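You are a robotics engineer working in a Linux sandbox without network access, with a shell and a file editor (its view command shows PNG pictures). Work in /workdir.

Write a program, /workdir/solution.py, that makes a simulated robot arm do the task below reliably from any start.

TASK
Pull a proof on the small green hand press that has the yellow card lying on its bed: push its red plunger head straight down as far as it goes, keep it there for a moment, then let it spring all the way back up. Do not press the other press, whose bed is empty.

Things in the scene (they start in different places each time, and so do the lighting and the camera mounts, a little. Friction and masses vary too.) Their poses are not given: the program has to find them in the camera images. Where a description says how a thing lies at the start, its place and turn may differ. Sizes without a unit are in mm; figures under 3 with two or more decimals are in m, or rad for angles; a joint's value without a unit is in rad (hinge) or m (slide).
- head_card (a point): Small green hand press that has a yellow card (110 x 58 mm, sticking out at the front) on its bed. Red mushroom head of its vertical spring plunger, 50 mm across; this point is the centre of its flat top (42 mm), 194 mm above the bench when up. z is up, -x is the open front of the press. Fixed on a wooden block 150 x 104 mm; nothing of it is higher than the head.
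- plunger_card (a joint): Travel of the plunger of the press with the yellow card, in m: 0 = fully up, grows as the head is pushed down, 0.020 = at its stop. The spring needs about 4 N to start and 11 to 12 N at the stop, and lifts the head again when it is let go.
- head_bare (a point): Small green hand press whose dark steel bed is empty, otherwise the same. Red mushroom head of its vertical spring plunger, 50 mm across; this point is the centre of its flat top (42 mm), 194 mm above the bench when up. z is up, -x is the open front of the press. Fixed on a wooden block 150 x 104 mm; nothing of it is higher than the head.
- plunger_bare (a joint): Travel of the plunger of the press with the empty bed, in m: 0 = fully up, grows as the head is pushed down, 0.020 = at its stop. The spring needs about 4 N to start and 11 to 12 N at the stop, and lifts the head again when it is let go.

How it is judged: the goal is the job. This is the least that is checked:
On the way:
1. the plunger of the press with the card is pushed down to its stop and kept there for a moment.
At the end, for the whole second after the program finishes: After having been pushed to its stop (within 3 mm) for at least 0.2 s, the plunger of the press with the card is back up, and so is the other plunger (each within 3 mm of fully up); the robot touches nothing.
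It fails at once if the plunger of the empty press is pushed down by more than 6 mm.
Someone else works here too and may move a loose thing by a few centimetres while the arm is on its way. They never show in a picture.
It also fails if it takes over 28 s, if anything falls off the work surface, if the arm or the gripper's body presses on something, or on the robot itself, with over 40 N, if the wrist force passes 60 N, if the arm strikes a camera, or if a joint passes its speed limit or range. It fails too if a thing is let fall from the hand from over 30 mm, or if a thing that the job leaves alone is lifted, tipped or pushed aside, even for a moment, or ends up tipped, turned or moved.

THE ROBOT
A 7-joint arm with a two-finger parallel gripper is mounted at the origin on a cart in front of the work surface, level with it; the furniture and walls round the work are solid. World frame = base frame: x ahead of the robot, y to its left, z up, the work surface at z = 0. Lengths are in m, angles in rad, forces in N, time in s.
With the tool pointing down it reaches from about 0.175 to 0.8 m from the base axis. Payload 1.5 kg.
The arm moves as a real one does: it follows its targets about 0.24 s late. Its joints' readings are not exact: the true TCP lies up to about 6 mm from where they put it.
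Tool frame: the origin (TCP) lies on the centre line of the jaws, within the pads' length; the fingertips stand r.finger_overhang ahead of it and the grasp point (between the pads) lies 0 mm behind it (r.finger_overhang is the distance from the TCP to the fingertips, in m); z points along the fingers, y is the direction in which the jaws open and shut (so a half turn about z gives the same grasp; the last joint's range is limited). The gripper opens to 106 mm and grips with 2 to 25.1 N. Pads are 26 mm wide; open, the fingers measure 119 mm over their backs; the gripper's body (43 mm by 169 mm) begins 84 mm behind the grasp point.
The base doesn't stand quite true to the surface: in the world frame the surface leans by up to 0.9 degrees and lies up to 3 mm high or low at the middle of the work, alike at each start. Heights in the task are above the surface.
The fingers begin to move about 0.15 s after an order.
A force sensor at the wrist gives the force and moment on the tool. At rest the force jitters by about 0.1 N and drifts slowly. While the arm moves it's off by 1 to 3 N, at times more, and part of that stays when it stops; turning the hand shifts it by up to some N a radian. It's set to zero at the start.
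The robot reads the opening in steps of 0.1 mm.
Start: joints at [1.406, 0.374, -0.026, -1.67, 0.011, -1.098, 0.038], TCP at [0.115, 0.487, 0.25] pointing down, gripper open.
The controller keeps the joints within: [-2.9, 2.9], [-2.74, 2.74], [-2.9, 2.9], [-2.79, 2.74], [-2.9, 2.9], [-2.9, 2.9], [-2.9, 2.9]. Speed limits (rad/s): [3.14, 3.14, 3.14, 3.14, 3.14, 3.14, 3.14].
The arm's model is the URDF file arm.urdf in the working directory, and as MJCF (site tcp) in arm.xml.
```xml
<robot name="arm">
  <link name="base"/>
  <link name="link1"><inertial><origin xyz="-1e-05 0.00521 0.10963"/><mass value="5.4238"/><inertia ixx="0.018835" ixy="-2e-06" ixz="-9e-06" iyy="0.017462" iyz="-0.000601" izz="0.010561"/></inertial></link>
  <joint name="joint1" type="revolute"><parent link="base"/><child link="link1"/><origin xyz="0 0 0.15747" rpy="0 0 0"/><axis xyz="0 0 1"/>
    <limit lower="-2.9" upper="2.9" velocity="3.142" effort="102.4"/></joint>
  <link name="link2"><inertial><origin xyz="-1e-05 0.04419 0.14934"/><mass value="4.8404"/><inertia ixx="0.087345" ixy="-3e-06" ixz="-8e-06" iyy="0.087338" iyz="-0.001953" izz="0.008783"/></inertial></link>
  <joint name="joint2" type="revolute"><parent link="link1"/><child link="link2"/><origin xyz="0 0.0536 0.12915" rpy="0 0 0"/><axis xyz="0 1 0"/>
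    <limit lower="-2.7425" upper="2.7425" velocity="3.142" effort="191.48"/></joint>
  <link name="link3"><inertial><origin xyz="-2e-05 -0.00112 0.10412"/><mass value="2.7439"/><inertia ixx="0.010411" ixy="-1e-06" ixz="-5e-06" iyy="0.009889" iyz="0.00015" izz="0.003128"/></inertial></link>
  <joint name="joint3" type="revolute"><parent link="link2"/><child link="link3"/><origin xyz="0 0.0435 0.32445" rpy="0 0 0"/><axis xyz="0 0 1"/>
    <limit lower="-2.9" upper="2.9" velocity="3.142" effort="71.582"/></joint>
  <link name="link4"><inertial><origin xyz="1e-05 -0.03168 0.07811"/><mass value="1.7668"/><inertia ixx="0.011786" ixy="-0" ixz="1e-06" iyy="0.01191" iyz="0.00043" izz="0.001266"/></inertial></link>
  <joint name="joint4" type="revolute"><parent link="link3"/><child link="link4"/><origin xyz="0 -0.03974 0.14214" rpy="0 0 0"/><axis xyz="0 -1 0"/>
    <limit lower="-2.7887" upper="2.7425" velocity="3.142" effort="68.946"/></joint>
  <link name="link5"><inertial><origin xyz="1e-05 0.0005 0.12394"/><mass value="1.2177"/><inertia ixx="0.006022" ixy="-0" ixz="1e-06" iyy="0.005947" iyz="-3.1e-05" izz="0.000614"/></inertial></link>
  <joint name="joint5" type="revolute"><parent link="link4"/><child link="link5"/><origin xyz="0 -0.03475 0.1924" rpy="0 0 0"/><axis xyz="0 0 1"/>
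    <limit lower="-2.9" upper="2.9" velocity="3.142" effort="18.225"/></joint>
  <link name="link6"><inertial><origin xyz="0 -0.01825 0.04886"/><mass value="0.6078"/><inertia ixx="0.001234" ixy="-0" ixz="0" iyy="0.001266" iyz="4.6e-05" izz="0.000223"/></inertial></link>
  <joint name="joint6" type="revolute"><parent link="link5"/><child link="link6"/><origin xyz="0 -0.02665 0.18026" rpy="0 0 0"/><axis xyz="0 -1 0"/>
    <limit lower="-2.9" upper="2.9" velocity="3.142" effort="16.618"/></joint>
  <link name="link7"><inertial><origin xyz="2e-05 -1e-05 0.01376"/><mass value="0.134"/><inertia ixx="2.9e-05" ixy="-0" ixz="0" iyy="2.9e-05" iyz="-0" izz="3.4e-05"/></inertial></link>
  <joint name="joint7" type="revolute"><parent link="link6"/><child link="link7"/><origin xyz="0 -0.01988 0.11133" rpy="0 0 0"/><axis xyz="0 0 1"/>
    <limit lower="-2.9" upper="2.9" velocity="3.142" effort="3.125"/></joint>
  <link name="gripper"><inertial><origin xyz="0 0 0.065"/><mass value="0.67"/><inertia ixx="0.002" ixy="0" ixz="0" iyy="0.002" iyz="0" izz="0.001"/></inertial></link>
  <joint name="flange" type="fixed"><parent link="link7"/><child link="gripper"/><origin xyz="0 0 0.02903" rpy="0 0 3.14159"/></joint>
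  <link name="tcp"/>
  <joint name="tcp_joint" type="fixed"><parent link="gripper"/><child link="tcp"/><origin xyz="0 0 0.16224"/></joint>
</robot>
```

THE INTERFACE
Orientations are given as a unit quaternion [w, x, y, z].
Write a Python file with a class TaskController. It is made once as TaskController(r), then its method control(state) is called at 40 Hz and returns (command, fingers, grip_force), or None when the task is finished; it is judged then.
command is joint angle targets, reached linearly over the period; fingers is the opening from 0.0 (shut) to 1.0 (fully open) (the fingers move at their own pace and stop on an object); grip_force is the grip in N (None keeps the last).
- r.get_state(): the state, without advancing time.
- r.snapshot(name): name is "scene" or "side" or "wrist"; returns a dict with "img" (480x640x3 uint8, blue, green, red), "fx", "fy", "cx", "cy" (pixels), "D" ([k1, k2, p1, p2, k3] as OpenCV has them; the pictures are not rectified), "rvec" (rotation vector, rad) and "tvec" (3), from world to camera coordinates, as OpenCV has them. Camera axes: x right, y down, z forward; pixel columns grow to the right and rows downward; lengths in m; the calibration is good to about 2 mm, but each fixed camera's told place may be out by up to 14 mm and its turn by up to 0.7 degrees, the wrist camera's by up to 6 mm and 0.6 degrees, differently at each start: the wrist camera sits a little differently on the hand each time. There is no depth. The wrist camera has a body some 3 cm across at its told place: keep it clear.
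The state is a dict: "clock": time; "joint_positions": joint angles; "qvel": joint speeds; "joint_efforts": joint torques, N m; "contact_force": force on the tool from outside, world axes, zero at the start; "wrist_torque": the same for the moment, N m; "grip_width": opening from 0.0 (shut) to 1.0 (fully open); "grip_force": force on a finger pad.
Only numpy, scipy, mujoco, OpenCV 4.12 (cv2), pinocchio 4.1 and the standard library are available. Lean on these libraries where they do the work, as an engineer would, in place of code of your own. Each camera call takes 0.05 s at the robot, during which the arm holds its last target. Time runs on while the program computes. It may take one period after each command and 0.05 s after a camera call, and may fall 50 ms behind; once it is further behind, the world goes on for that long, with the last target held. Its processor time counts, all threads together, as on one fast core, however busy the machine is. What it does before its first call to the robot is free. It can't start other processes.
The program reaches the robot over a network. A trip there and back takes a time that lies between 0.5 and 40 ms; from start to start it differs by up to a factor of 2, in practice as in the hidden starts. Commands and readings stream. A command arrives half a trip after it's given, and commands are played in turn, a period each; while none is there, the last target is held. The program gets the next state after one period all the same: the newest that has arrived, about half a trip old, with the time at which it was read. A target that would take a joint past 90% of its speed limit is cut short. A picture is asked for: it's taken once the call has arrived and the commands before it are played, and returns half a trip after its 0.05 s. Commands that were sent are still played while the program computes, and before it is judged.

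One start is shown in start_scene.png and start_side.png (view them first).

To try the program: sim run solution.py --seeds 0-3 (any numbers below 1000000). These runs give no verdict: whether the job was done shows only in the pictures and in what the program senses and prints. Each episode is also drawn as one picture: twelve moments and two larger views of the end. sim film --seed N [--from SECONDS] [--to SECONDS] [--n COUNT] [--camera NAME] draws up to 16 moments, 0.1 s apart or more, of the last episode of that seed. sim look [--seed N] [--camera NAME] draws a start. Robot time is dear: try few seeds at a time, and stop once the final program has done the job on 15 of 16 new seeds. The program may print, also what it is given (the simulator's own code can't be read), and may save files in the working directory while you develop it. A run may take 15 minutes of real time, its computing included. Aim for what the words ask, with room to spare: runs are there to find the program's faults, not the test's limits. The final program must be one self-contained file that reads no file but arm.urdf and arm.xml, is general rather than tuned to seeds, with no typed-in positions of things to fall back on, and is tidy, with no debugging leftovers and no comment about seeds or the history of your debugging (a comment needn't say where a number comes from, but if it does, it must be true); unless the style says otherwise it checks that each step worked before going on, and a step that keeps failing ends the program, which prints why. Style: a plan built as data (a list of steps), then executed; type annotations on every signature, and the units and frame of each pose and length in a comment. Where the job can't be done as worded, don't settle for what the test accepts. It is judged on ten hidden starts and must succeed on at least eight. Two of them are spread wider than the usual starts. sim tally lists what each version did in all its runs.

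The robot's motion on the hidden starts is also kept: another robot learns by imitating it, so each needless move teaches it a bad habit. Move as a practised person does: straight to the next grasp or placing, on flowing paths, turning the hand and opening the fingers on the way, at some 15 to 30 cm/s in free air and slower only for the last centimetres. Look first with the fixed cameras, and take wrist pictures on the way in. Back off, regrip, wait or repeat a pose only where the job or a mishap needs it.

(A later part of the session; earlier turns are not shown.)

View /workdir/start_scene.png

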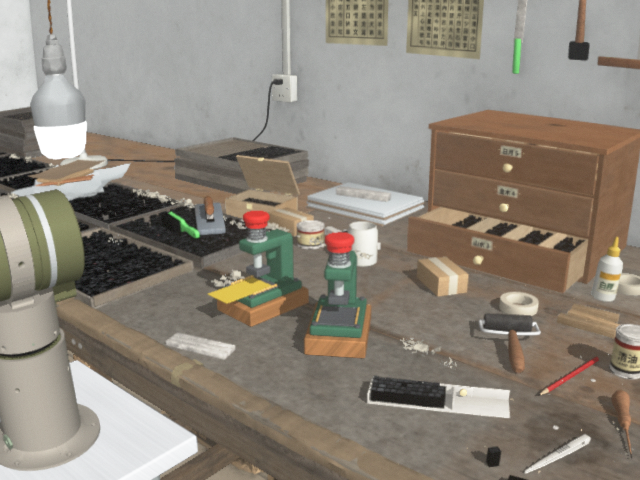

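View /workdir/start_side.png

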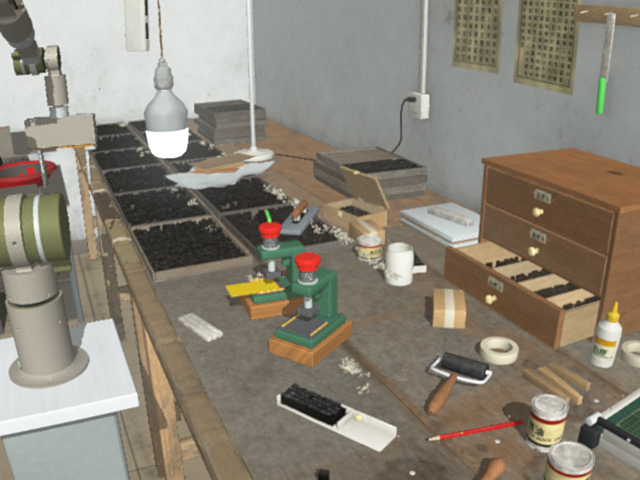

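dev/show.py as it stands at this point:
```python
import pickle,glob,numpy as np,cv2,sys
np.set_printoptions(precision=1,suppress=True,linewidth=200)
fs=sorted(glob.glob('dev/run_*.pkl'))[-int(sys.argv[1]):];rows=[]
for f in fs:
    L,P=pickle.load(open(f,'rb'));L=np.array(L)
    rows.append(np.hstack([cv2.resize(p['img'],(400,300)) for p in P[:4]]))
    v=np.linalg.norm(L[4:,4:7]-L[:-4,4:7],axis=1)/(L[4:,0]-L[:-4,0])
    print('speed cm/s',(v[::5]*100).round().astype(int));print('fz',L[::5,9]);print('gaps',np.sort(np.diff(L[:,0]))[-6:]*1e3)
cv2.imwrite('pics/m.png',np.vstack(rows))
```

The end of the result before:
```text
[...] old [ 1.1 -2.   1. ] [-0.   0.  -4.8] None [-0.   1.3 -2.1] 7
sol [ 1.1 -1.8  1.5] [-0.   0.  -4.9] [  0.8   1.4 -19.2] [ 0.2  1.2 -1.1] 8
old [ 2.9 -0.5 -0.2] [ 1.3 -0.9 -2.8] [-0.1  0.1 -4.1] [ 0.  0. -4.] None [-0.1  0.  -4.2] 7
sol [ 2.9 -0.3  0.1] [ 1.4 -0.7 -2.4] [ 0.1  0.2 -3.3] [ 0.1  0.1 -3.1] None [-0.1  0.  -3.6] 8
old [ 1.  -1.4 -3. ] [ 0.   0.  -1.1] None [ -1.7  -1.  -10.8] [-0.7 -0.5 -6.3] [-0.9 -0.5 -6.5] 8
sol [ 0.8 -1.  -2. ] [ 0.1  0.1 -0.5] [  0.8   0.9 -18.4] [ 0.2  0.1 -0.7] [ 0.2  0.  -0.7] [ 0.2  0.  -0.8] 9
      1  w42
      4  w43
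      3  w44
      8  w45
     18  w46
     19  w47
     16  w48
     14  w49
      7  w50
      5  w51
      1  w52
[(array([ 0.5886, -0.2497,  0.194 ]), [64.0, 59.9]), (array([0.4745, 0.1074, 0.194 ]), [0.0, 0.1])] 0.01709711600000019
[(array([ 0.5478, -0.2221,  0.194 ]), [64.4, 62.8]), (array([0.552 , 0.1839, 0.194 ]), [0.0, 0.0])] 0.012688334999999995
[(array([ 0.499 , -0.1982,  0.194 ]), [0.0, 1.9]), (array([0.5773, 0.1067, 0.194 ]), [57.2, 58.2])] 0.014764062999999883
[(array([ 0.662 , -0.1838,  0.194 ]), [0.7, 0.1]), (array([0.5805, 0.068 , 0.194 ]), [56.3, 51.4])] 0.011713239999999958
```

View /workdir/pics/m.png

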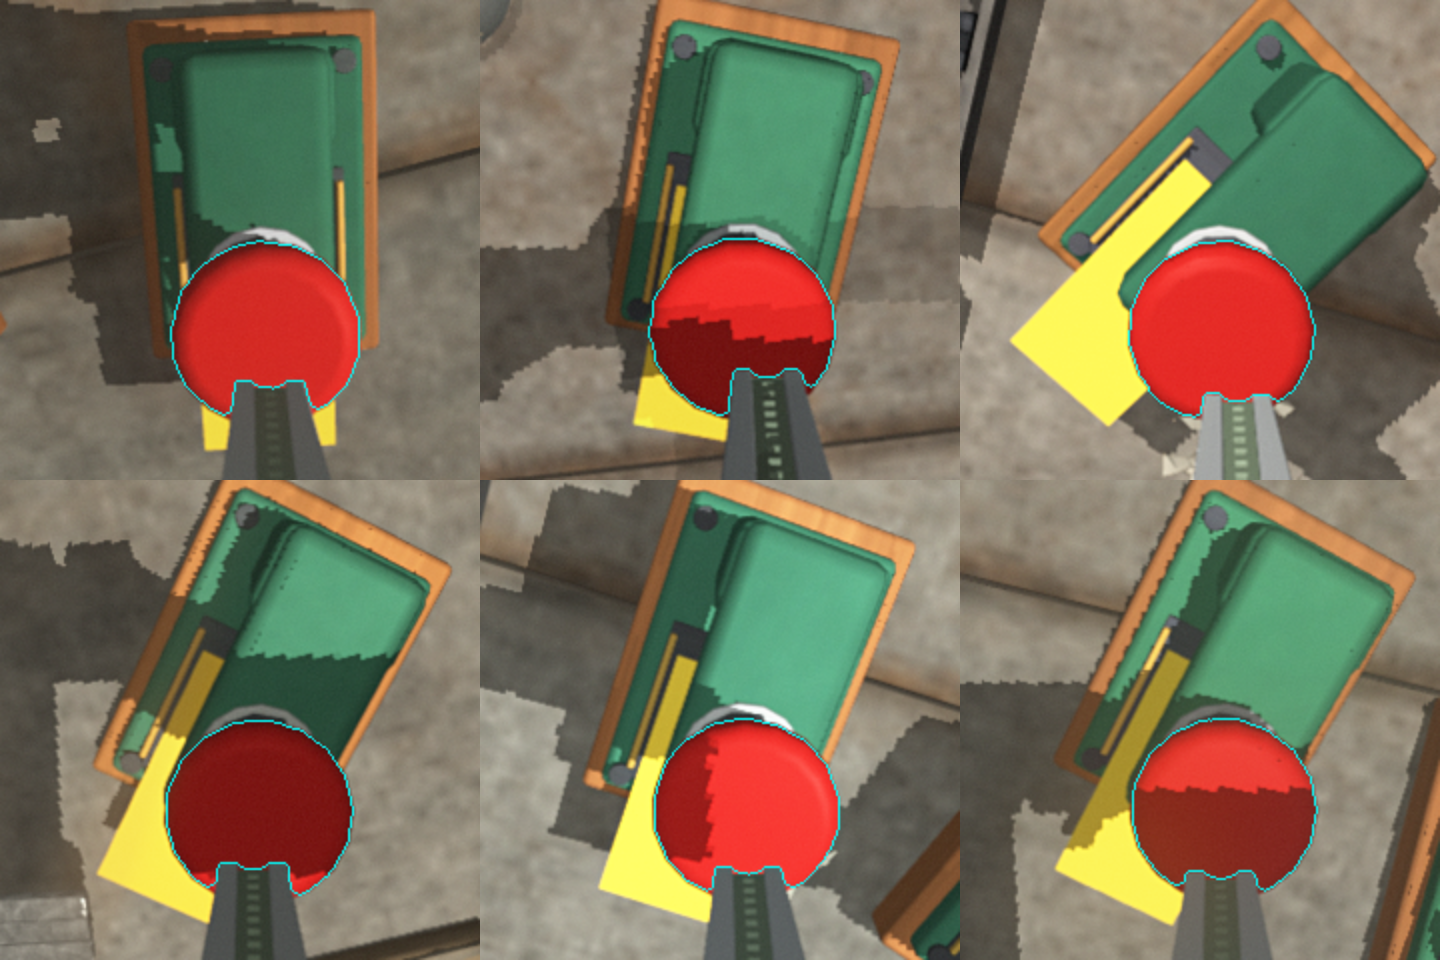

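```bash
cd /workdir; python3 - <<'E'
import glob,pickle,cv2,numpy as np
ims=[pickle.load(open(f,'rb'))[1][1]['img'][50:330,180:480] for f in sorted(glob.glob('dev/run_*.pkl'))]
ims+=[cv2.imread(l.split()[-1])[180:390,170:490] for l in open('dev/looks.txt')]
o=[]
for im in ims:
    h=cv2.cvtColor(im,cv2.COLOR_BGR2HSV);m=cv2.erode(cv2.inRange(h,(7,120,45),(16,255,255)),np.ones((5,5)))>0
    r=im[m][:,1]/im[m][:,2]
    o.append(np.percentile(r,5) if len(r) else np.nan)
print(np.round(o,2))
E
```

```text
[0.63 0.61 0.64 0.65 0.63 0.65 0.67 0.66 0.68 0.69 0.67 0.65 0.68 0.66
 0.71 0.65 0.66 0.64 0.65 0.63 0.66 0.64 0.69 0.66 0.67 0.65 0.67 0.65
 0.67 0.66 0.68 0.65 0.69 0.65 0.69 0.67 0.67 0.67 0.7  0.68 0.66 0.65
 0.71 0.67 0.68 0.68 0.67 0.65 0.68 0.65 0.68 0.68 0.7  0.7 ]
```

```bash
cd /workdir; sim run solution.py --seeds 200-207 > dev/f1.txt; grep -v drawn dev/f1.txt | grep -v printed: | sed 's/(forces.*limit)//'
```

```text
seed 200: ran (7.17 s)
  peaks : {'wrist_N': 21.57, 'joint_speed': 0.2}
    Held on the stop, 20 mm down, with 21 N.
    Proof pulled; the plunger is back up.
seed 201: ran (7.75 s)
  peaks : {'wrist_N': 20.35, 'joint_speed': 0.2}
    Held on the stop, 20 mm down, with 20 N.
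    Proof pulled; the plunger is back up.
seed 202: ran (7.6 s)
  peaks : {'wrist_N': 21.52, 'joint_speed': 0.2}
    Held on the stop, 21 mm down, with 21 N.
    Proof pulled; the plunger is back up.
seed 203: ran (7.67 s)
  peaks : {'wrist_N': 18.38, 'joint_speed': 0.19}
    Held on the stop, 21 mm down, with 18 N.
    Proof pulled; the plunger is back up.
seed 204: ran (7.52 s)
  peaks : {'wrist_N': 20.67, 'joint_speed': 0.2}
    Held on the stop, 20 mm down, with 20 N.
    Proof pulled; the plunger is back up.
seed 205: ran (7.74 s)
  peaks : {'wrist_N': 21.96, 'joint_speed': 0.21}
    Held on the stop, 20 mm down, with 21 N.
    Proof pulled; the plunger is back up.
seed 206: ran (7.34 s)
  peaks : {'wrist_N': 19.35, 'joint_speed': 0.19}
    Held on the stop, 20 mm down, with 18 N.
    Proof pulled; the plunger is back up.
seed 207: ran (7.8 s)
  peaks : {'wrist_N': 20.57, 'joint_speed': 0.2}
    Held on the stop, 20 mm down, with 20 N.
    Proof pulled; the plunger is back up.
8 run
```

```bash
cd /workdir; sim run solution.py --seeds 208-215 > dev/f2.txt; grep -v drawn dev/f2.txt | grep -v printed: | sed 's/(forces.*limit)//'; python3 - <<'E'
import cv2,numpy as np
fs=[l.split()[-1] for f in('dev/f1.txt','dev/f2.txt') for l in open(f) if 'drawn' in l];print(len(fs))
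T=[]
for f in fs:
    im=cv2.imread(f);T.append(np.hstack([cv2.resize(im[755:1035,170:450],(240,240)),im[790:1030,780:1020]]))
while len(T)%4:T.append(T[0]*0)
cv2.imwrite('pics/m.png',np.vstack([np.hstack(T[i:i+4]) for i in range(0,len(T),4)]))
E
sim tally; cat solution.py
```

View /workdir/pics/m.png

```text
seed 208: ran (8.27 s)
  peaks : {'wrist_N': 18.58, 'joint_speed': 0.22}
    Held on the stop, 20 mm down, with 18 N.
    Proof pulled; the plunger is back up.
seed 209: ran (8.56 s)
  peaks : {'wrist_N': 20.17, 'joint_speed': 0.23}
    Held on the stop, 21 mm down, with 19 N.
    Proof pulled; the plunger is back up.
seed 210: ran (8.21 s)
  peaks : {'wrist_N': 23.49, 'joint_speed': 0.27}
    Held on the stop, 21 mm down, with 23 N.
    Proof pulled; the plunger is back up.
seed 211: ran (7.62 s)
  peaks : {'wrist_N': 23.52, 'joint_speed': 0.22}
    Held on the stop, 21 mm down, with 22 N.
    Proof pulled; the plunger is back up.
seed 212: ran (8.47 s)
  peaks : {'wrist_N': 20.86, 'joint_speed': 0.25}
    Held on the stop, 21 mm down, with 20 N.
    Proof pulled; the plunger is back up.
seed 213: ran (8.17 s)
  peaks : {'wrist_N': 20.9, 'joint_speed': 0.23}
    Held on the stop, 21 mm down, with 20 N.
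    Proof pulled; the plunger is back up.
seed 214: ran (7.09 s)
  peaks : {'wrist_N': 23.2, 'joint_speed': 0.2}
    Held on the stop, 20 mm down, with 22 N.
    Proof pulled; the plunger is back up.
seed 215: ran (7.58 s)
  peaks : {'wrist_N': 20.11, 'joint_speed': 0.19}
    Held on the stop, 20 mm down, with 19 N.
    Proof pulled; the plunger is back up.
8 run
16
version 1, dev/cap.py: 4 runs, on seeds 0-3; peak wrist force 0 N, highest fall 0 mm, largest shift of a thing to be left alone 0 mm
version 2, dev/probe.py: 1 runs, on seeds 1; peak wrist force 23 N, highest fall 0 mm, largest shift of a thing to be left alone 0 mm
version 3, dev/dbg.py: 3 runs, on seeds 11,20,27; peak wrist force 20 N, highest fall 0 mm, largest shift of a thing to be left alone 0 mm
version 4, dev/dbg.py: 1 runs, on seeds 19; peak wrist force 25 N, highest fall 0 mm, largest shift of a thing to be left alone 0 mm
version 5, dev/fault.py: 1 runs, on seeds 30; peak wrist force 21 N, highest fall 0 mm, largest shift of a thing to be left alone 0 mm
version 6, solution.py: 8 runs, on seeds 100-107; peak wrist force 24 N, highest fall 0 mm, largest shift of a thing to be left alone 0 mm
version 7, dev/dbg.py: 1 runs, on seeds 104; peak wrist force 21 N, highest fall 0 mm, largest shift of a thing to be left alone 0 mm
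version 8, solution.py as it stands: 16 runs, on seeds 200-215; peak wrist force 24 N, highest fall 0 mm, largest shift of a thing to be left alone 0 mm
"""Pull a proof: push the plunger of the press that has the yellow card, hold it, let it go.

The fixed cameras pick the press, the wrist camera corrects the aim on the way in, and the
shut fingertips push the head until the wrist force shows that the stop is reached.

Units are m, rad, N and s. Positions are in the world (base) frame, z up, unless noted.
"""
from collections import Counter, deque
from dataclasses import dataclass, field
from typing import Any, Callable, Iterator, Optional

import cv2
import mujoco
import numpy as np
from scipy.interpolate import BPoly
from scipy.optimize import least_squares, linear_sum_assignment
from scipy.spatial.transform import Rotation

Array = np.ndarray
Motion = Iterator[Array]  # one fingertip target per period: m, world

PERIOD = 0.025  # s
UP = np.array([0.0, 0.0, 1.0])  # unit vector, world

# The press.
HEAD_TOP = 0.194  # m above the bench: flat top of the head when up
HEAD_RADIUS = 0.025  # m
RIM_DEPTH = 0.004  # m below the top: the rim, which is the head's outline from above
BLOB_DEPTH = 0.010  # m below the top: middle of the head as the fixed cameras see it
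FRAME_DEPTH = 0.060  # m below the top: the green arm that carries the plunger
CARD_HEIGHT = 0.050  # m above the bench, roughly
CARD_RANGE = 0.080  # m, horizontal: yellow this near a plunger's axis counts as its card
STROKE = 0.020  # m, downward

# Seeing.
MAX_REACH = 0.85  # m from the base axis: red things farther out are ignored
PAIR_RANGE = 0.13  # m, horizontal: most that the fixed cameras may disagree on a head
TRACK_RANGE = 0.09  # m, horizontal: most that a wrist picture may move the aim
MIN_CARD_AREA = 4e-4  # m^2 of yellow, summed over the fixed cameras

# Moving.
CROSSING_RADIUS = 0.40  # m from the base axis: paths bow in, clear of the hanging lamp
ARC_HEIGHT = 0.14  # m above the head: inner control points of the approach curve
UPRIGHT_HEIGHT = 0.035  # m above the head: the approach is vertical from here down
TOUCH_GAP = 0.016  # m above the head: no contact is expected higher than this
TOUCH_SPEED = 0.040  # m/s
SPEED_UP = 0.6  # m/s^2
SLOW_DOWN = 0.35  # m/s^2
AIM_TIME = 0.15  # s: time constant with which a corrected aim is blended in
AIM_SPEED = 0.15  # m/s: fastest correction of the aim
GRIP_FORCE = 15.0  # N

# Feeling.
TOUCH_FORCE = 2.0  # N upward: half of what starts the spring
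BUMP_FORCE = 20.0  # N: more than this in free air is a collision
OVERLOAD_FORCE = 38.0  # N: a push is broken off at this
LEASH_PER_REACH = 0.008  # m of leash per m from the base axis: the arm is softer farther out
LEASH_CREEP = 0.0015  # m/s: the leash is let out near the stop until the force is there

MAX_ATTEMPTS = 3  # of any one step


class StepFailed(Exception):
    """A step's check did not pass; the message says why."""


@dataclass(frozen=True)
class Step:
    """One entry of the plan: action(**args), and the step to resume at should it fail."""

    name: str
    action: Callable[..., Motion]
    args: dict[str, Any] = field(default_factory=dict)
    resume_at: str = "find the press"


@dataclass(frozen=True)
class Sighting:
    """A press head as one fixed camera sees it."""

    point: Array  # m, world: where the line of sight comes down to the height of the heads
    direction: Array  # unit vector, world: the line of sight
    card_area: float  # m^2 of yellow seen on this press's bed


class Picture:
    """A snapshot with its camera model and colour masks."""

    def __init__(self, shot: dict[str, Any]) -> None:
        self.focal = shot["fx"]  # px
        self.matrix = np.array([[shot["fx"], 0, shot["cx"]], [0, shot["fy"], shot["cy"]], [0, 0, 1.0]])
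        self.distortion, self.rvec, self.tvec = (np.asarray(shot[k], float) for k in ("D", "rvec", "tvec"))
        self.rotation = cv2.Rodrigues(self.rvec)[0]  # world to camera
        self.origin = -self.rotation.T @ self.tvec  # m, world
        self.bgr = shot["img"]
        self.hsv = cv2.cvtColor(self.bgr, cv2.COLOR_BGR2HSV)

    def on_plane(self, pixels: Array, height: float) -> Array:
        """Points (m, world) where the pixels' lines of sight meet the plane z = height (m)."""
        flat = cv2.undistortPoints(np.asarray(pixels, float).reshape(-1, 1, 2), self.matrix, self.distortion)
        rays = np.c_[flat[:, 0], np.ones(len(flat))] @ self.rotation
        return self.origin + rays * (height - self.origin[2]) / rays[:, 2:]

    def pixel(self, point: Array) -> Array:
        """Column and row (px) of a point (m, world)."""
        return cv2.projectPoints(point[None], self.rvec, self.tvec, self.matrix, self.distortion)[0][0, 0]

    def pixel_size(self, point: Array) -> float:
        """Length (m) that one pixel spans at a point (m, world)."""
        return float((self.rotation @ point + self.tvec)[2] / self.focal)

    def red_outlines(self) -> list[Array]:
        """Outlines (px) of the red patches, without thin things such as pencils."""
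        mask = cv2.inRange(self.hsv, (0, 110, 45), (5, 255, 255))
        mask |= cv2.inRange(self.hsv, (172, 110, 45), (180, 255, 255))
        # Shaded red beside the bright card drifts towards orange, but stays far redder than wood.
        blue, green, red = cv2.split(self.bgr)
        mask[(red > 45) & (cv2.max(blue, green) < cv2.convertScaleAbs(red, alpha=0.45))] = 255
        mask = cv2.morphologyEx(mask, cv2.MORPH_OPEN, cv2.getStructuringElement(cv2.MORPH_ELLIPSE, (7, 7)))
        return [c[:, 0] for c in cv2.findContours(mask, cv2.RETR_EXTERNAL, cv2.CHAIN_APPROX_NONE)[0]]

    def is_green_at(self, point: Array, radius: float) -> bool:
        """Whether a good part of the picture within radius (m) of a point (m, world) is green."""
        size = int(2 * radius / self.pixel_size(point))  # px
        patch = cv2.getRectSubPix(self.hsv, (size, size), tuple(np.round(self.pixel(point)).tolist()))
        return np.count_nonzero(cv2.inRange(patch, (40, 28, 25), (95, 255, 255))) > 0.12 * size**2

    def yellow_area_under(self, point: Array) -> float:
        """Area (m^2) of yellow at the height of the bed, round the vertical through a point (m, world)."""
        pixels = cv2.findNonZero(cv2.inRange(self.hsv, (22, 105, 90), (35, 255, 255)))
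        if pixels is None:
            return 0.0
        bed = np.r_[point[:2], CARD_HEIGHT]  # m, world
        count = np.sum(np.linalg.norm(self.on_plane(pixels, CARD_HEIGHT) - bed, axis=1) < CARD_RANGE)
        sight = self.origin - bed  # m, world
        return float(count * self.pixel_size(bed) ** 2 * np.linalg.norm(sight) / sight[2])


def sight_heads(picture: Picture) -> list[Sighting]:
    """The red patches in a fixed camera's picture that are head-sized and stand on something green."""
    found = []
    for outline in picture.red_outlines():
        point = picture.on_plane(outline.mean(axis=0), HEAD_TOP - BLOB_DEPTH)[0]  # m, world
        width, height = np.array(cv2.boundingRect(outline)[2:]) * picture.pixel_size(point)  # m
        if np.hypot(*point[:2]) > MAX_REACH or not 1.4 * HEAD_RADIUS < width < 2.7 * HEAD_RADIUS or height > width:
            continue
        if picture.is_green_at(np.r_[point[:2], HEAD_TOP - FRAME_DEPTH], HEAD_RADIUS):
            sight = point - picture.origin  # m, world
            found.append(Sighting(point, sight / np.linalg.norm(sight), picture.yellow_area_under(point)))
    return found


def group_sightings(first: list[Sighting], second: list[Sighting]) -> list[list[Sighting]]:
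    """Sort two cameras' sightings by press."""
    gaps = np.array([[np.linalg.norm(a.point - b.point) for b in second] for a in first])  # m
    gaps = np.minimum(gaps.reshape(len(first), len(second)), PAIR_RANGE)
    pairs = {i: j for i, j in zip(*linear_sum_assignment(gaps)) if gaps[i, j] < PAIR_RANGE}
    groups = [[a, second[pairs[i]]] if i in pairs else [a] for i, a in enumerate(first)]
    return groups + [[b] for j, b in enumerate(second) if j not in pairs.values()]


def triangulate_head(sightings: list[Sighting]) -> Array:
    """Centre of the head's top (m, world) that best fits the lines of sight at the known height."""
    across = [(np.eye(3) - np.outer(s.direction, s.direction))[:2, :2] for s in sightings]
    centre = np.linalg.solve(sum(across), sum(a @ s.point[:2] for a, s in zip(across, sightings)))
    return np.r_[centre, HEAD_TOP]


def off_circle(circle: Array, points: Array) -> Array:
    """Distances (m) of points (x, y: m, world) from a circle (x, y, radius: m, world)."""
    return np.linalg.norm(points - circle[:2], axis=1) - circle[2]


def fit_head(picture: Picture, expected: Array) -> Optional[Array]:
    """Centre of the top (m, world) of the head nearest the expected one, from its rim in a wrist picture."""
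    rows, columns = picture.hsv.shape[:2]
    fits = []
    for outline in picture.red_outlines():
        outline = outline[np.all((outline > 0) & (outline < (columns - 1, rows - 1)), axis=1)]
        if len(outline) < 100:
            continue
        hull = cv2.convexHull(outline)  # px; points well inside it belong to a notch, such as the fingers cut
        convex = [p for p in outline[::2].tolist() if cv2.pointPolygonTest(hull, p, True) < 1.0]
        if len(convex) < 40:
            continue
        rim = picture.on_plane(np.array(convex), HEAD_TOP - RIM_DEPTH)[:, :2]  # m, world
        centre, radius = cv2.minEnclosingCircle((1e3 * rim).astype(np.float32))  # mm, world
        guess = 1e-3 * np.r_[centre, radius]  # m
        if np.linalg.norm(guess[:2] - expected[:2]) > TRACK_RANGE:
            continue
        fit = least_squares(off_circle, guess, args=(rim,), loss="cauchy", f_scale=0.0005, max_nfev=25)
        scale = HEAD_RADIUS / fit.x[2]  # the rim's known size fixes its distance from the camera
        if 0.87 < scale < 1.15 and np.mean(np.abs(fit.fun) < 0.001) > 0.5:
            sight = np.r_[fit.x[:2], HEAD_TOP - RIM_DEPTH] - picture.origin  # m, world
            fits.append(picture.origin + scale * sight + RIM_DEPTH * UP)
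    return fits[np.argmin(np.linalg.norm(np.array(fits) - expected, axis=1))] if fits else None


def approach_path(start: Array, head: Array) -> tuple[Array, Array]:
    """An arc from start that ends straight down, just above head (both m, world).

    Returns the distance along it (m) of each point, and the points (m, world).
    """
    chord = np.linalg.norm(head[:2] - start[:2])  # m
    middle = (start[:2] + head[:2]) / 2  # m, world
    middle *= 1 - np.clip(np.linalg.norm(middle) - CROSSING_RADIUS, 0, chord / 4) / np.linalg.norm(middle)
    top = max(start[2], head[2] + min(ARC_HEIGHT, UPRIGHT_HEIGHT + chord / 2))  # m, world z
    controls = np.array([start, np.r_[middle, top], np.r_[head[:2], top], head + UPRIGHT_HEIGHT * UP])
    points = np.vstack([BPoly(controls[:, None], [0, 1])(np.linspace(0, 1, 200)), head + TOUCH_GAP * UP])
    return np.r_[0, np.cumsum(np.linalg.norm(np.diff(points, axis=0), axis=1))], points


class Arm:
    """Kinematics of the point between the fingertips."""

    SOLVED_JOINTS = [0, 1, 3, 4, 5, 6]  # joint 3 stays put, which keeps the elbow up

    def __init__(self, overhang: float) -> None:
        """overhang: m from the TCP to the fingertips, along the tool's z."""
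        self.model = mujoco.MjModel.from_xml_path("arm.xml")
        self.site = self.model.site("tcp").id
        self.model.site_pos[self.site, 2] += overhang
        self.data = mujoco.MjData(self.model)

    def tip(self, joints: Array) -> Array:
        """Position of the fingertips (m, world) at these joint angles (rad)."""
        self.data.qpos[:] = joints
        mujoco.mj_kinematics(self.model, self.data)
        return self.data.site_xpos[self.site].copy()

    def solve(self, joints: Array, tip: Array) -> Array:
        """Joint angles (rad) near joints that put the fingertips at tip (m, world).

        The hand points down and turns with the base, its camera on the outer side.
        """
        wanted = Rotation.from_euler("xz", [np.pi, np.arctan2(tip[1], tip[0])]).as_matrix()  # tool to world
        joints, jacobian = joints.copy(), np.zeros((6, self.model.nv))
        for _ in range(3):
            shift = tip - self.tip(joints)  # m, world
            turn = Rotation.from_matrix(wanted @ self.data.site_xmat[self.site].reshape(3, 3).T).as_rotvec()
            mujoco.mj_comPos(self.model, self.data)
            mujoco.mj_jacSite(self.model, self.data, jacobian[:3], jacobian[3:], self.site)
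            used = jacobian[:, self.SOLVED_JOINTS]
            damped = used @ used.T + 4e-4 * np.eye(6)
            joints[self.SOLVED_JOINTS] += used.T @ np.linalg.solve(damped, np.r_[shift, turn])
        return np.clip(joints, *self.model.jnt_range.T)


class TaskController:
    """Builds the plan and plays it, one fingertip target per period."""

    def __init__(self, r: Any) -> None:
        self.robot = r
        self.arm = Arm(r.finger_overhang)
        self.state: dict[str, Any] = {}
        self.joints: Optional[Array] = None  # rad: the last command
        self.target = np.zeros(3)  # m, world: where the fingertips were last sent
        self.tip = np.zeros(3)  # m, world: where the fingertips are
        self.head = np.zeros(3)  # m, world: centre of the top of the head to push, when up
        self.bare_heads: list[Array] = []  # m, world: heads to leave alone
        self.forces: deque[Array] = deque(maxlen=12)  # N, world: the latest wrist readings
        self.tare = np.zeros(3)  # N, world: wrist reading in free air just above the head
        self.touch_height = 0.0  # m, world z of the fingertips when they met the head
        self.motion = self.execute(self.make_plan())

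    def make_plan(self) -> list[Step]:
        """The job. Speeds in m/s, forces in N, times in s; lengths in m, counted from the head's top."""
        return [
            Step("find the press", self.find_press),
            Step("approach the head", self.approach, {"speed": 0.27, "look_distances": (0.125, 0.065)}),
            Step("touch the head", self.touch, {"max_depth": 0.012}),
            Step("push to the stop", self.push, {"stop_force": 16.0, "timeout": 4.0}),
            Step("keep it down", self.hold, {"min_force": 13.5, "duration": 0.6}),
            Step("let it up", self.release, {"height": 0.055}, resume_at="let it up"),
            Step("see it back up", self.check_up, {"tolerance": 0.003}, resume_at="see it back up"),
        ]

    def control(self, state: dict[str, Any]) -> Optional[tuple[Array, float, float]]:
        """Joint targets (rad), finger opening and grip force (N); None when finished."""
        self.state = state
        self.tip = self.arm.tip(state["joint_positions"])
        self.forces.append(np.asarray(state["contact_force"], float))
        if self.joints is None:
            self.joints, self.target = np.array(state["joint_positions"], float), self.tip
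        target = next(self.motion, None)
        if target is None:
            return None
        self.joints, self.target = self.arm.solve(self.joints, target), target
        return self.joints, 0.0, GRIP_FORCE

    def execute(self, plan: list[Step]) -> Motion:
        """Run the steps in turn; after a failure get clear and resume, or give up."""
        names = [step.name for step in plan]
        failures: Counter[str] = Counter()
        index = 0
        while index < len(plan):
            step = plan[index]
            try:
                yield from step.action(**step.args)
                index += 1
            except StepFailed as reason:
                failures[step.name] += 1
                print(f"'{step.name}' failed: {reason}")
                yield from self.rise_to(max(self.target[2], HEAD_TOP + 0.05))
                if failures[step.name] >= MAX_ATTEMPTS:
                    print(f"Giving up: '{step.name}' failed {MAX_ATTEMPTS} times.")
                    return
                index = names.index(step.resume_at)
        print("Proof pulled; the plunger is back up.")

    # Steps.

    def find_press(self) -> Motion:
        """Pick the press with the card from the two fixed cameras."""
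        presses = group_sightings(*(sight_heads(Picture(self.robot.snapshot(name))) for name in ("scene", "side")))
        if not presses:
            raise StepFailed("no press head is in view")
        areas = [sum(s.card_area for s in press) for press in presses]  # m^2
        if max(areas) < max(MIN_CARD_AREA, 2 / 3 * sum(areas)):
            raise StepFailed("cannot tell which press has the card")
        heads = [triangulate_head(press) for press in presses]  # m, world
        self.head, self.bare_heads = heads.pop(int(np.argmax(areas))), heads
        yield from ()  # this step needs no motion

    def approach(self, speed: float, look_distances: tuple[float, ...]) -> Motion:
        """Sweep to just above the head at speed (m/s), re-aiming at look_distances (m) from it."""
        planned = self.head  # m, world
        lengths, points = approach_path(self.target, planned)
        looks, seen = list(look_distances), False
        done, pace, offset = 0.0, 0.0, np.zeros(3)  # m along the path; m/s; m, world
        deadline = self.state["clock"] + lengths[-1] / speed + 3.0  # s
        while done < lengths[-1] or looks:
            if np.linalg.norm(self.forces[-1]) > BUMP_FORCE:
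                raise StepFailed("the hand bumped into something")
            if self.state["clock"] > deadline:
                raise StepFailed("the hand did not get to the head")
            if looks and np.linalg.norm(self.tip - self.head) < looks[0]:
                looks.pop(0)
                top = self.look_at_head()
                seen = top is not None
                self.head = top if seen else self.head
            error = self.head - planned - offset  # m, world: correction still to be blended in
            offset = offset + error * PERIOD / max(AIM_TIME, np.linalg.norm(error) / AIM_SPEED)
            # The last of the descent waits for any large correction to be made.
            room = max(lengths[-1] - done - max(np.linalg.norm(error[:2]) - 0.004, 0.0), 0.0)  # m
            limit = np.sqrt(TOUCH_SPEED**2 + 2 * SLOW_DOWN * room) if room > 0 else 0.0  # m/s
            pace = min(speed, pace + SPEED_UP * PERIOD, limit)
            done += pace * PERIOD
            yield np.array([np.interp(done, lengths, axis) for axis in points.T]) + offset
        if not seen:
            raise StepFailed("the wrist camera does not see the head")
        if self.state["grip_width"] > 0.05:
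            raise StepFailed("the fingers did not shut")

    def touch(self, max_depth: float) -> Motion:
        """Go down slowly until the head is felt, at most max_depth (m) below where its top was seen."""
        heights: deque[float] = deque(maxlen=3)  # m, world z of the fingertips in the last periods
        deadline = self.state["clock"] + 2.5  # s
        self.tare = np.median(self.forces, axis=0)
        while self.tip[2] > self.head[2] - max_depth and self.state["clock"] < deadline:
            heights.append(self.tip[2])
            if self.tip[2] > self.head[2] + TOUCH_GAP and self.load() < 2 * TOUCH_FORCE:
                self.tare = np.median(self.forces, axis=0)
            elif self.load() > TOUCH_FORCE:
                if np.linalg.norm(self.tip[:2] - self.head[:2]) > 0.008:
                    raise StepFailed("the fingertips came down off the head's centre")
                self.touch_height = heights[0]
                return
            aim = self.target[:2] + (self.head[:2] - self.target[:2]) * PERIOD / AIM_TIME  # m, world
            yield np.r_[aim, self.target[2] - TOUCH_SPEED * PERIOD]
        raise StepFailed("the head was not felt where it was seen")

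    def push(self, stop_force: float, timeout: float) -> Motion:
        """Push straight down until stop_force (N), more than the spring can give, is felt.

        The target is kept on a short leash below the fingertips. The arm yields like a spring,
        so this limits the force at the stop although the arm follows late.
        """
        leash = LEASH_PER_REACH * np.hypot(*self.tip[:2])  # m below the fingertips at the end of the stroke
        deadline = self.state["clock"] + timeout  # s
        while self.load() < stop_force:
            if self.travel() > STROKE + 0.010:
                raise StepFailed("the fingertips went deeper than the stroke")
            if self.state["clock"] > deadline:
                raise StepFailed("the stop was not reached in time")
            if self.load() < TOUCH_FORCE / 2:  # not on the head yet: the touch was sensor noise
                self.touch_height = self.tip[2]
            left = max(STROKE - self.travel(), 0.0)  # m of stroke to go
            if left < STROKE / 5:
                leash += LEASH_CREEP * PERIOD
            slack = self.target[2] - (self.tip[2] - leash - left / 2)  # m that the target may still drop
            yield self.target - np.clip(slack, 0, TOUCH_SPEED * PERIOD) * UP
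        if self.travel() < STROKE - 0.004:
            raise StepFailed(f"blocked after {1e3 * self.travel():.0f} mm of the stroke")

    def hold(self, min_force: float, duration: float) -> Motion:
        """Stay on the stop for duration (s), feeling at least min_force (N)."""
        for _ in range(round(duration / PERIOD)):
            if not min_force < self.load() < OVERLOAD_FORCE:
                raise StepFailed(f"the force on the stop went to {self.load():.0f} N")
            yield self.target
        print(f"Held on the stop, {1e3 * self.travel():.0f} mm down, with {self.load():.0f} N.")

    def release(self, height: float) -> Motion:
        """Rise straight up to height (m) above the head's top."""
        yield from self.rise_to(self.touch_height + height)
        if self.tip[2] < self.touch_height + height / 2:
            raise StepFailed("the hand did not come clear of the head")

    def check_up(self, tolerance: float) -> Motion:
        """See that the head is back within tolerance (m) of its height before the push."""
        top = self.look_at_head()
        if top is None:
            raise StepFailed("the wrist camera does not see the head")
        if top[2] < self.head[2] - tolerance:
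            raise StepFailed(f"the head is still {1e3 * (self.head[2] - top[2]):.0f} mm down")
        yield from ()  # this step needs no motion

    # Shared by the steps.

    def rise_to(self, height: float) -> Motion:
        """Ease the fingertips straight up to height (m, world z) and let the arm arrive."""
        start = self.target  # m, world
        for t in np.linspace(0, 1, round(0.7 / PERIOD))[1:]:
            yield start + (height - start[2]) * t * t * (3 - 2 * t) * UP
        for _ in range(round(0.6 / PERIOD)):
            if abs(self.tip[2] - height) < 0.005:
                return
            yield self.target

    def look_at_head(self) -> Optional[Array]:
        """Top of the chosen head (m, world) in a new wrist picture, or None if it is not seen."""
        top = fit_head(Picture(self.robot.snapshot("wrist")), self.head)
        if top is None:
            return None
        nearest = np.argmin(np.linalg.norm(np.array([self.head, *self.bare_heads]) - top, axis=1))
        return top if nearest == 0 else None

    def load(self) -> float:
        """Upward force (N) on the fingertips, averaged over three periods."""
        return float(np.mean(list(self.forces)[-3:], axis=0)[2] - self.tare[2])

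    def travel(self) -> float:
        """How far (m) the fingertips have gone down since they met the head."""
        return self.touch_height - self.tip[2]
```

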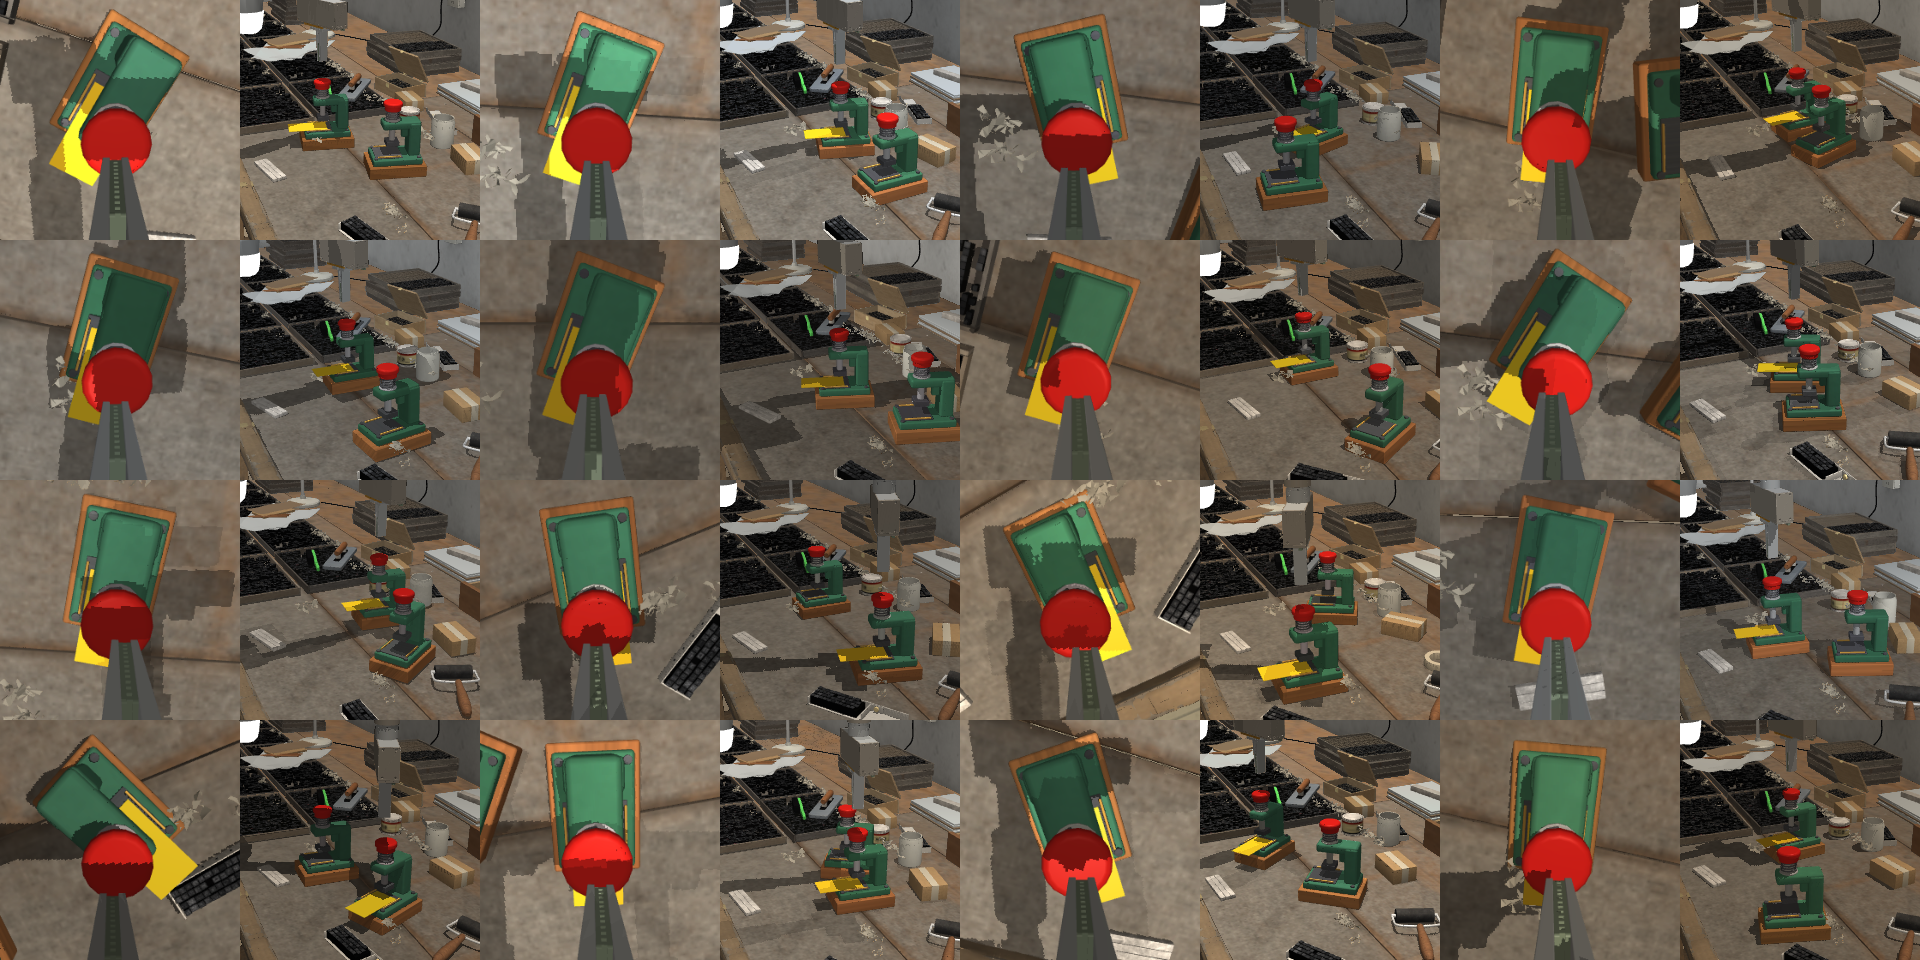

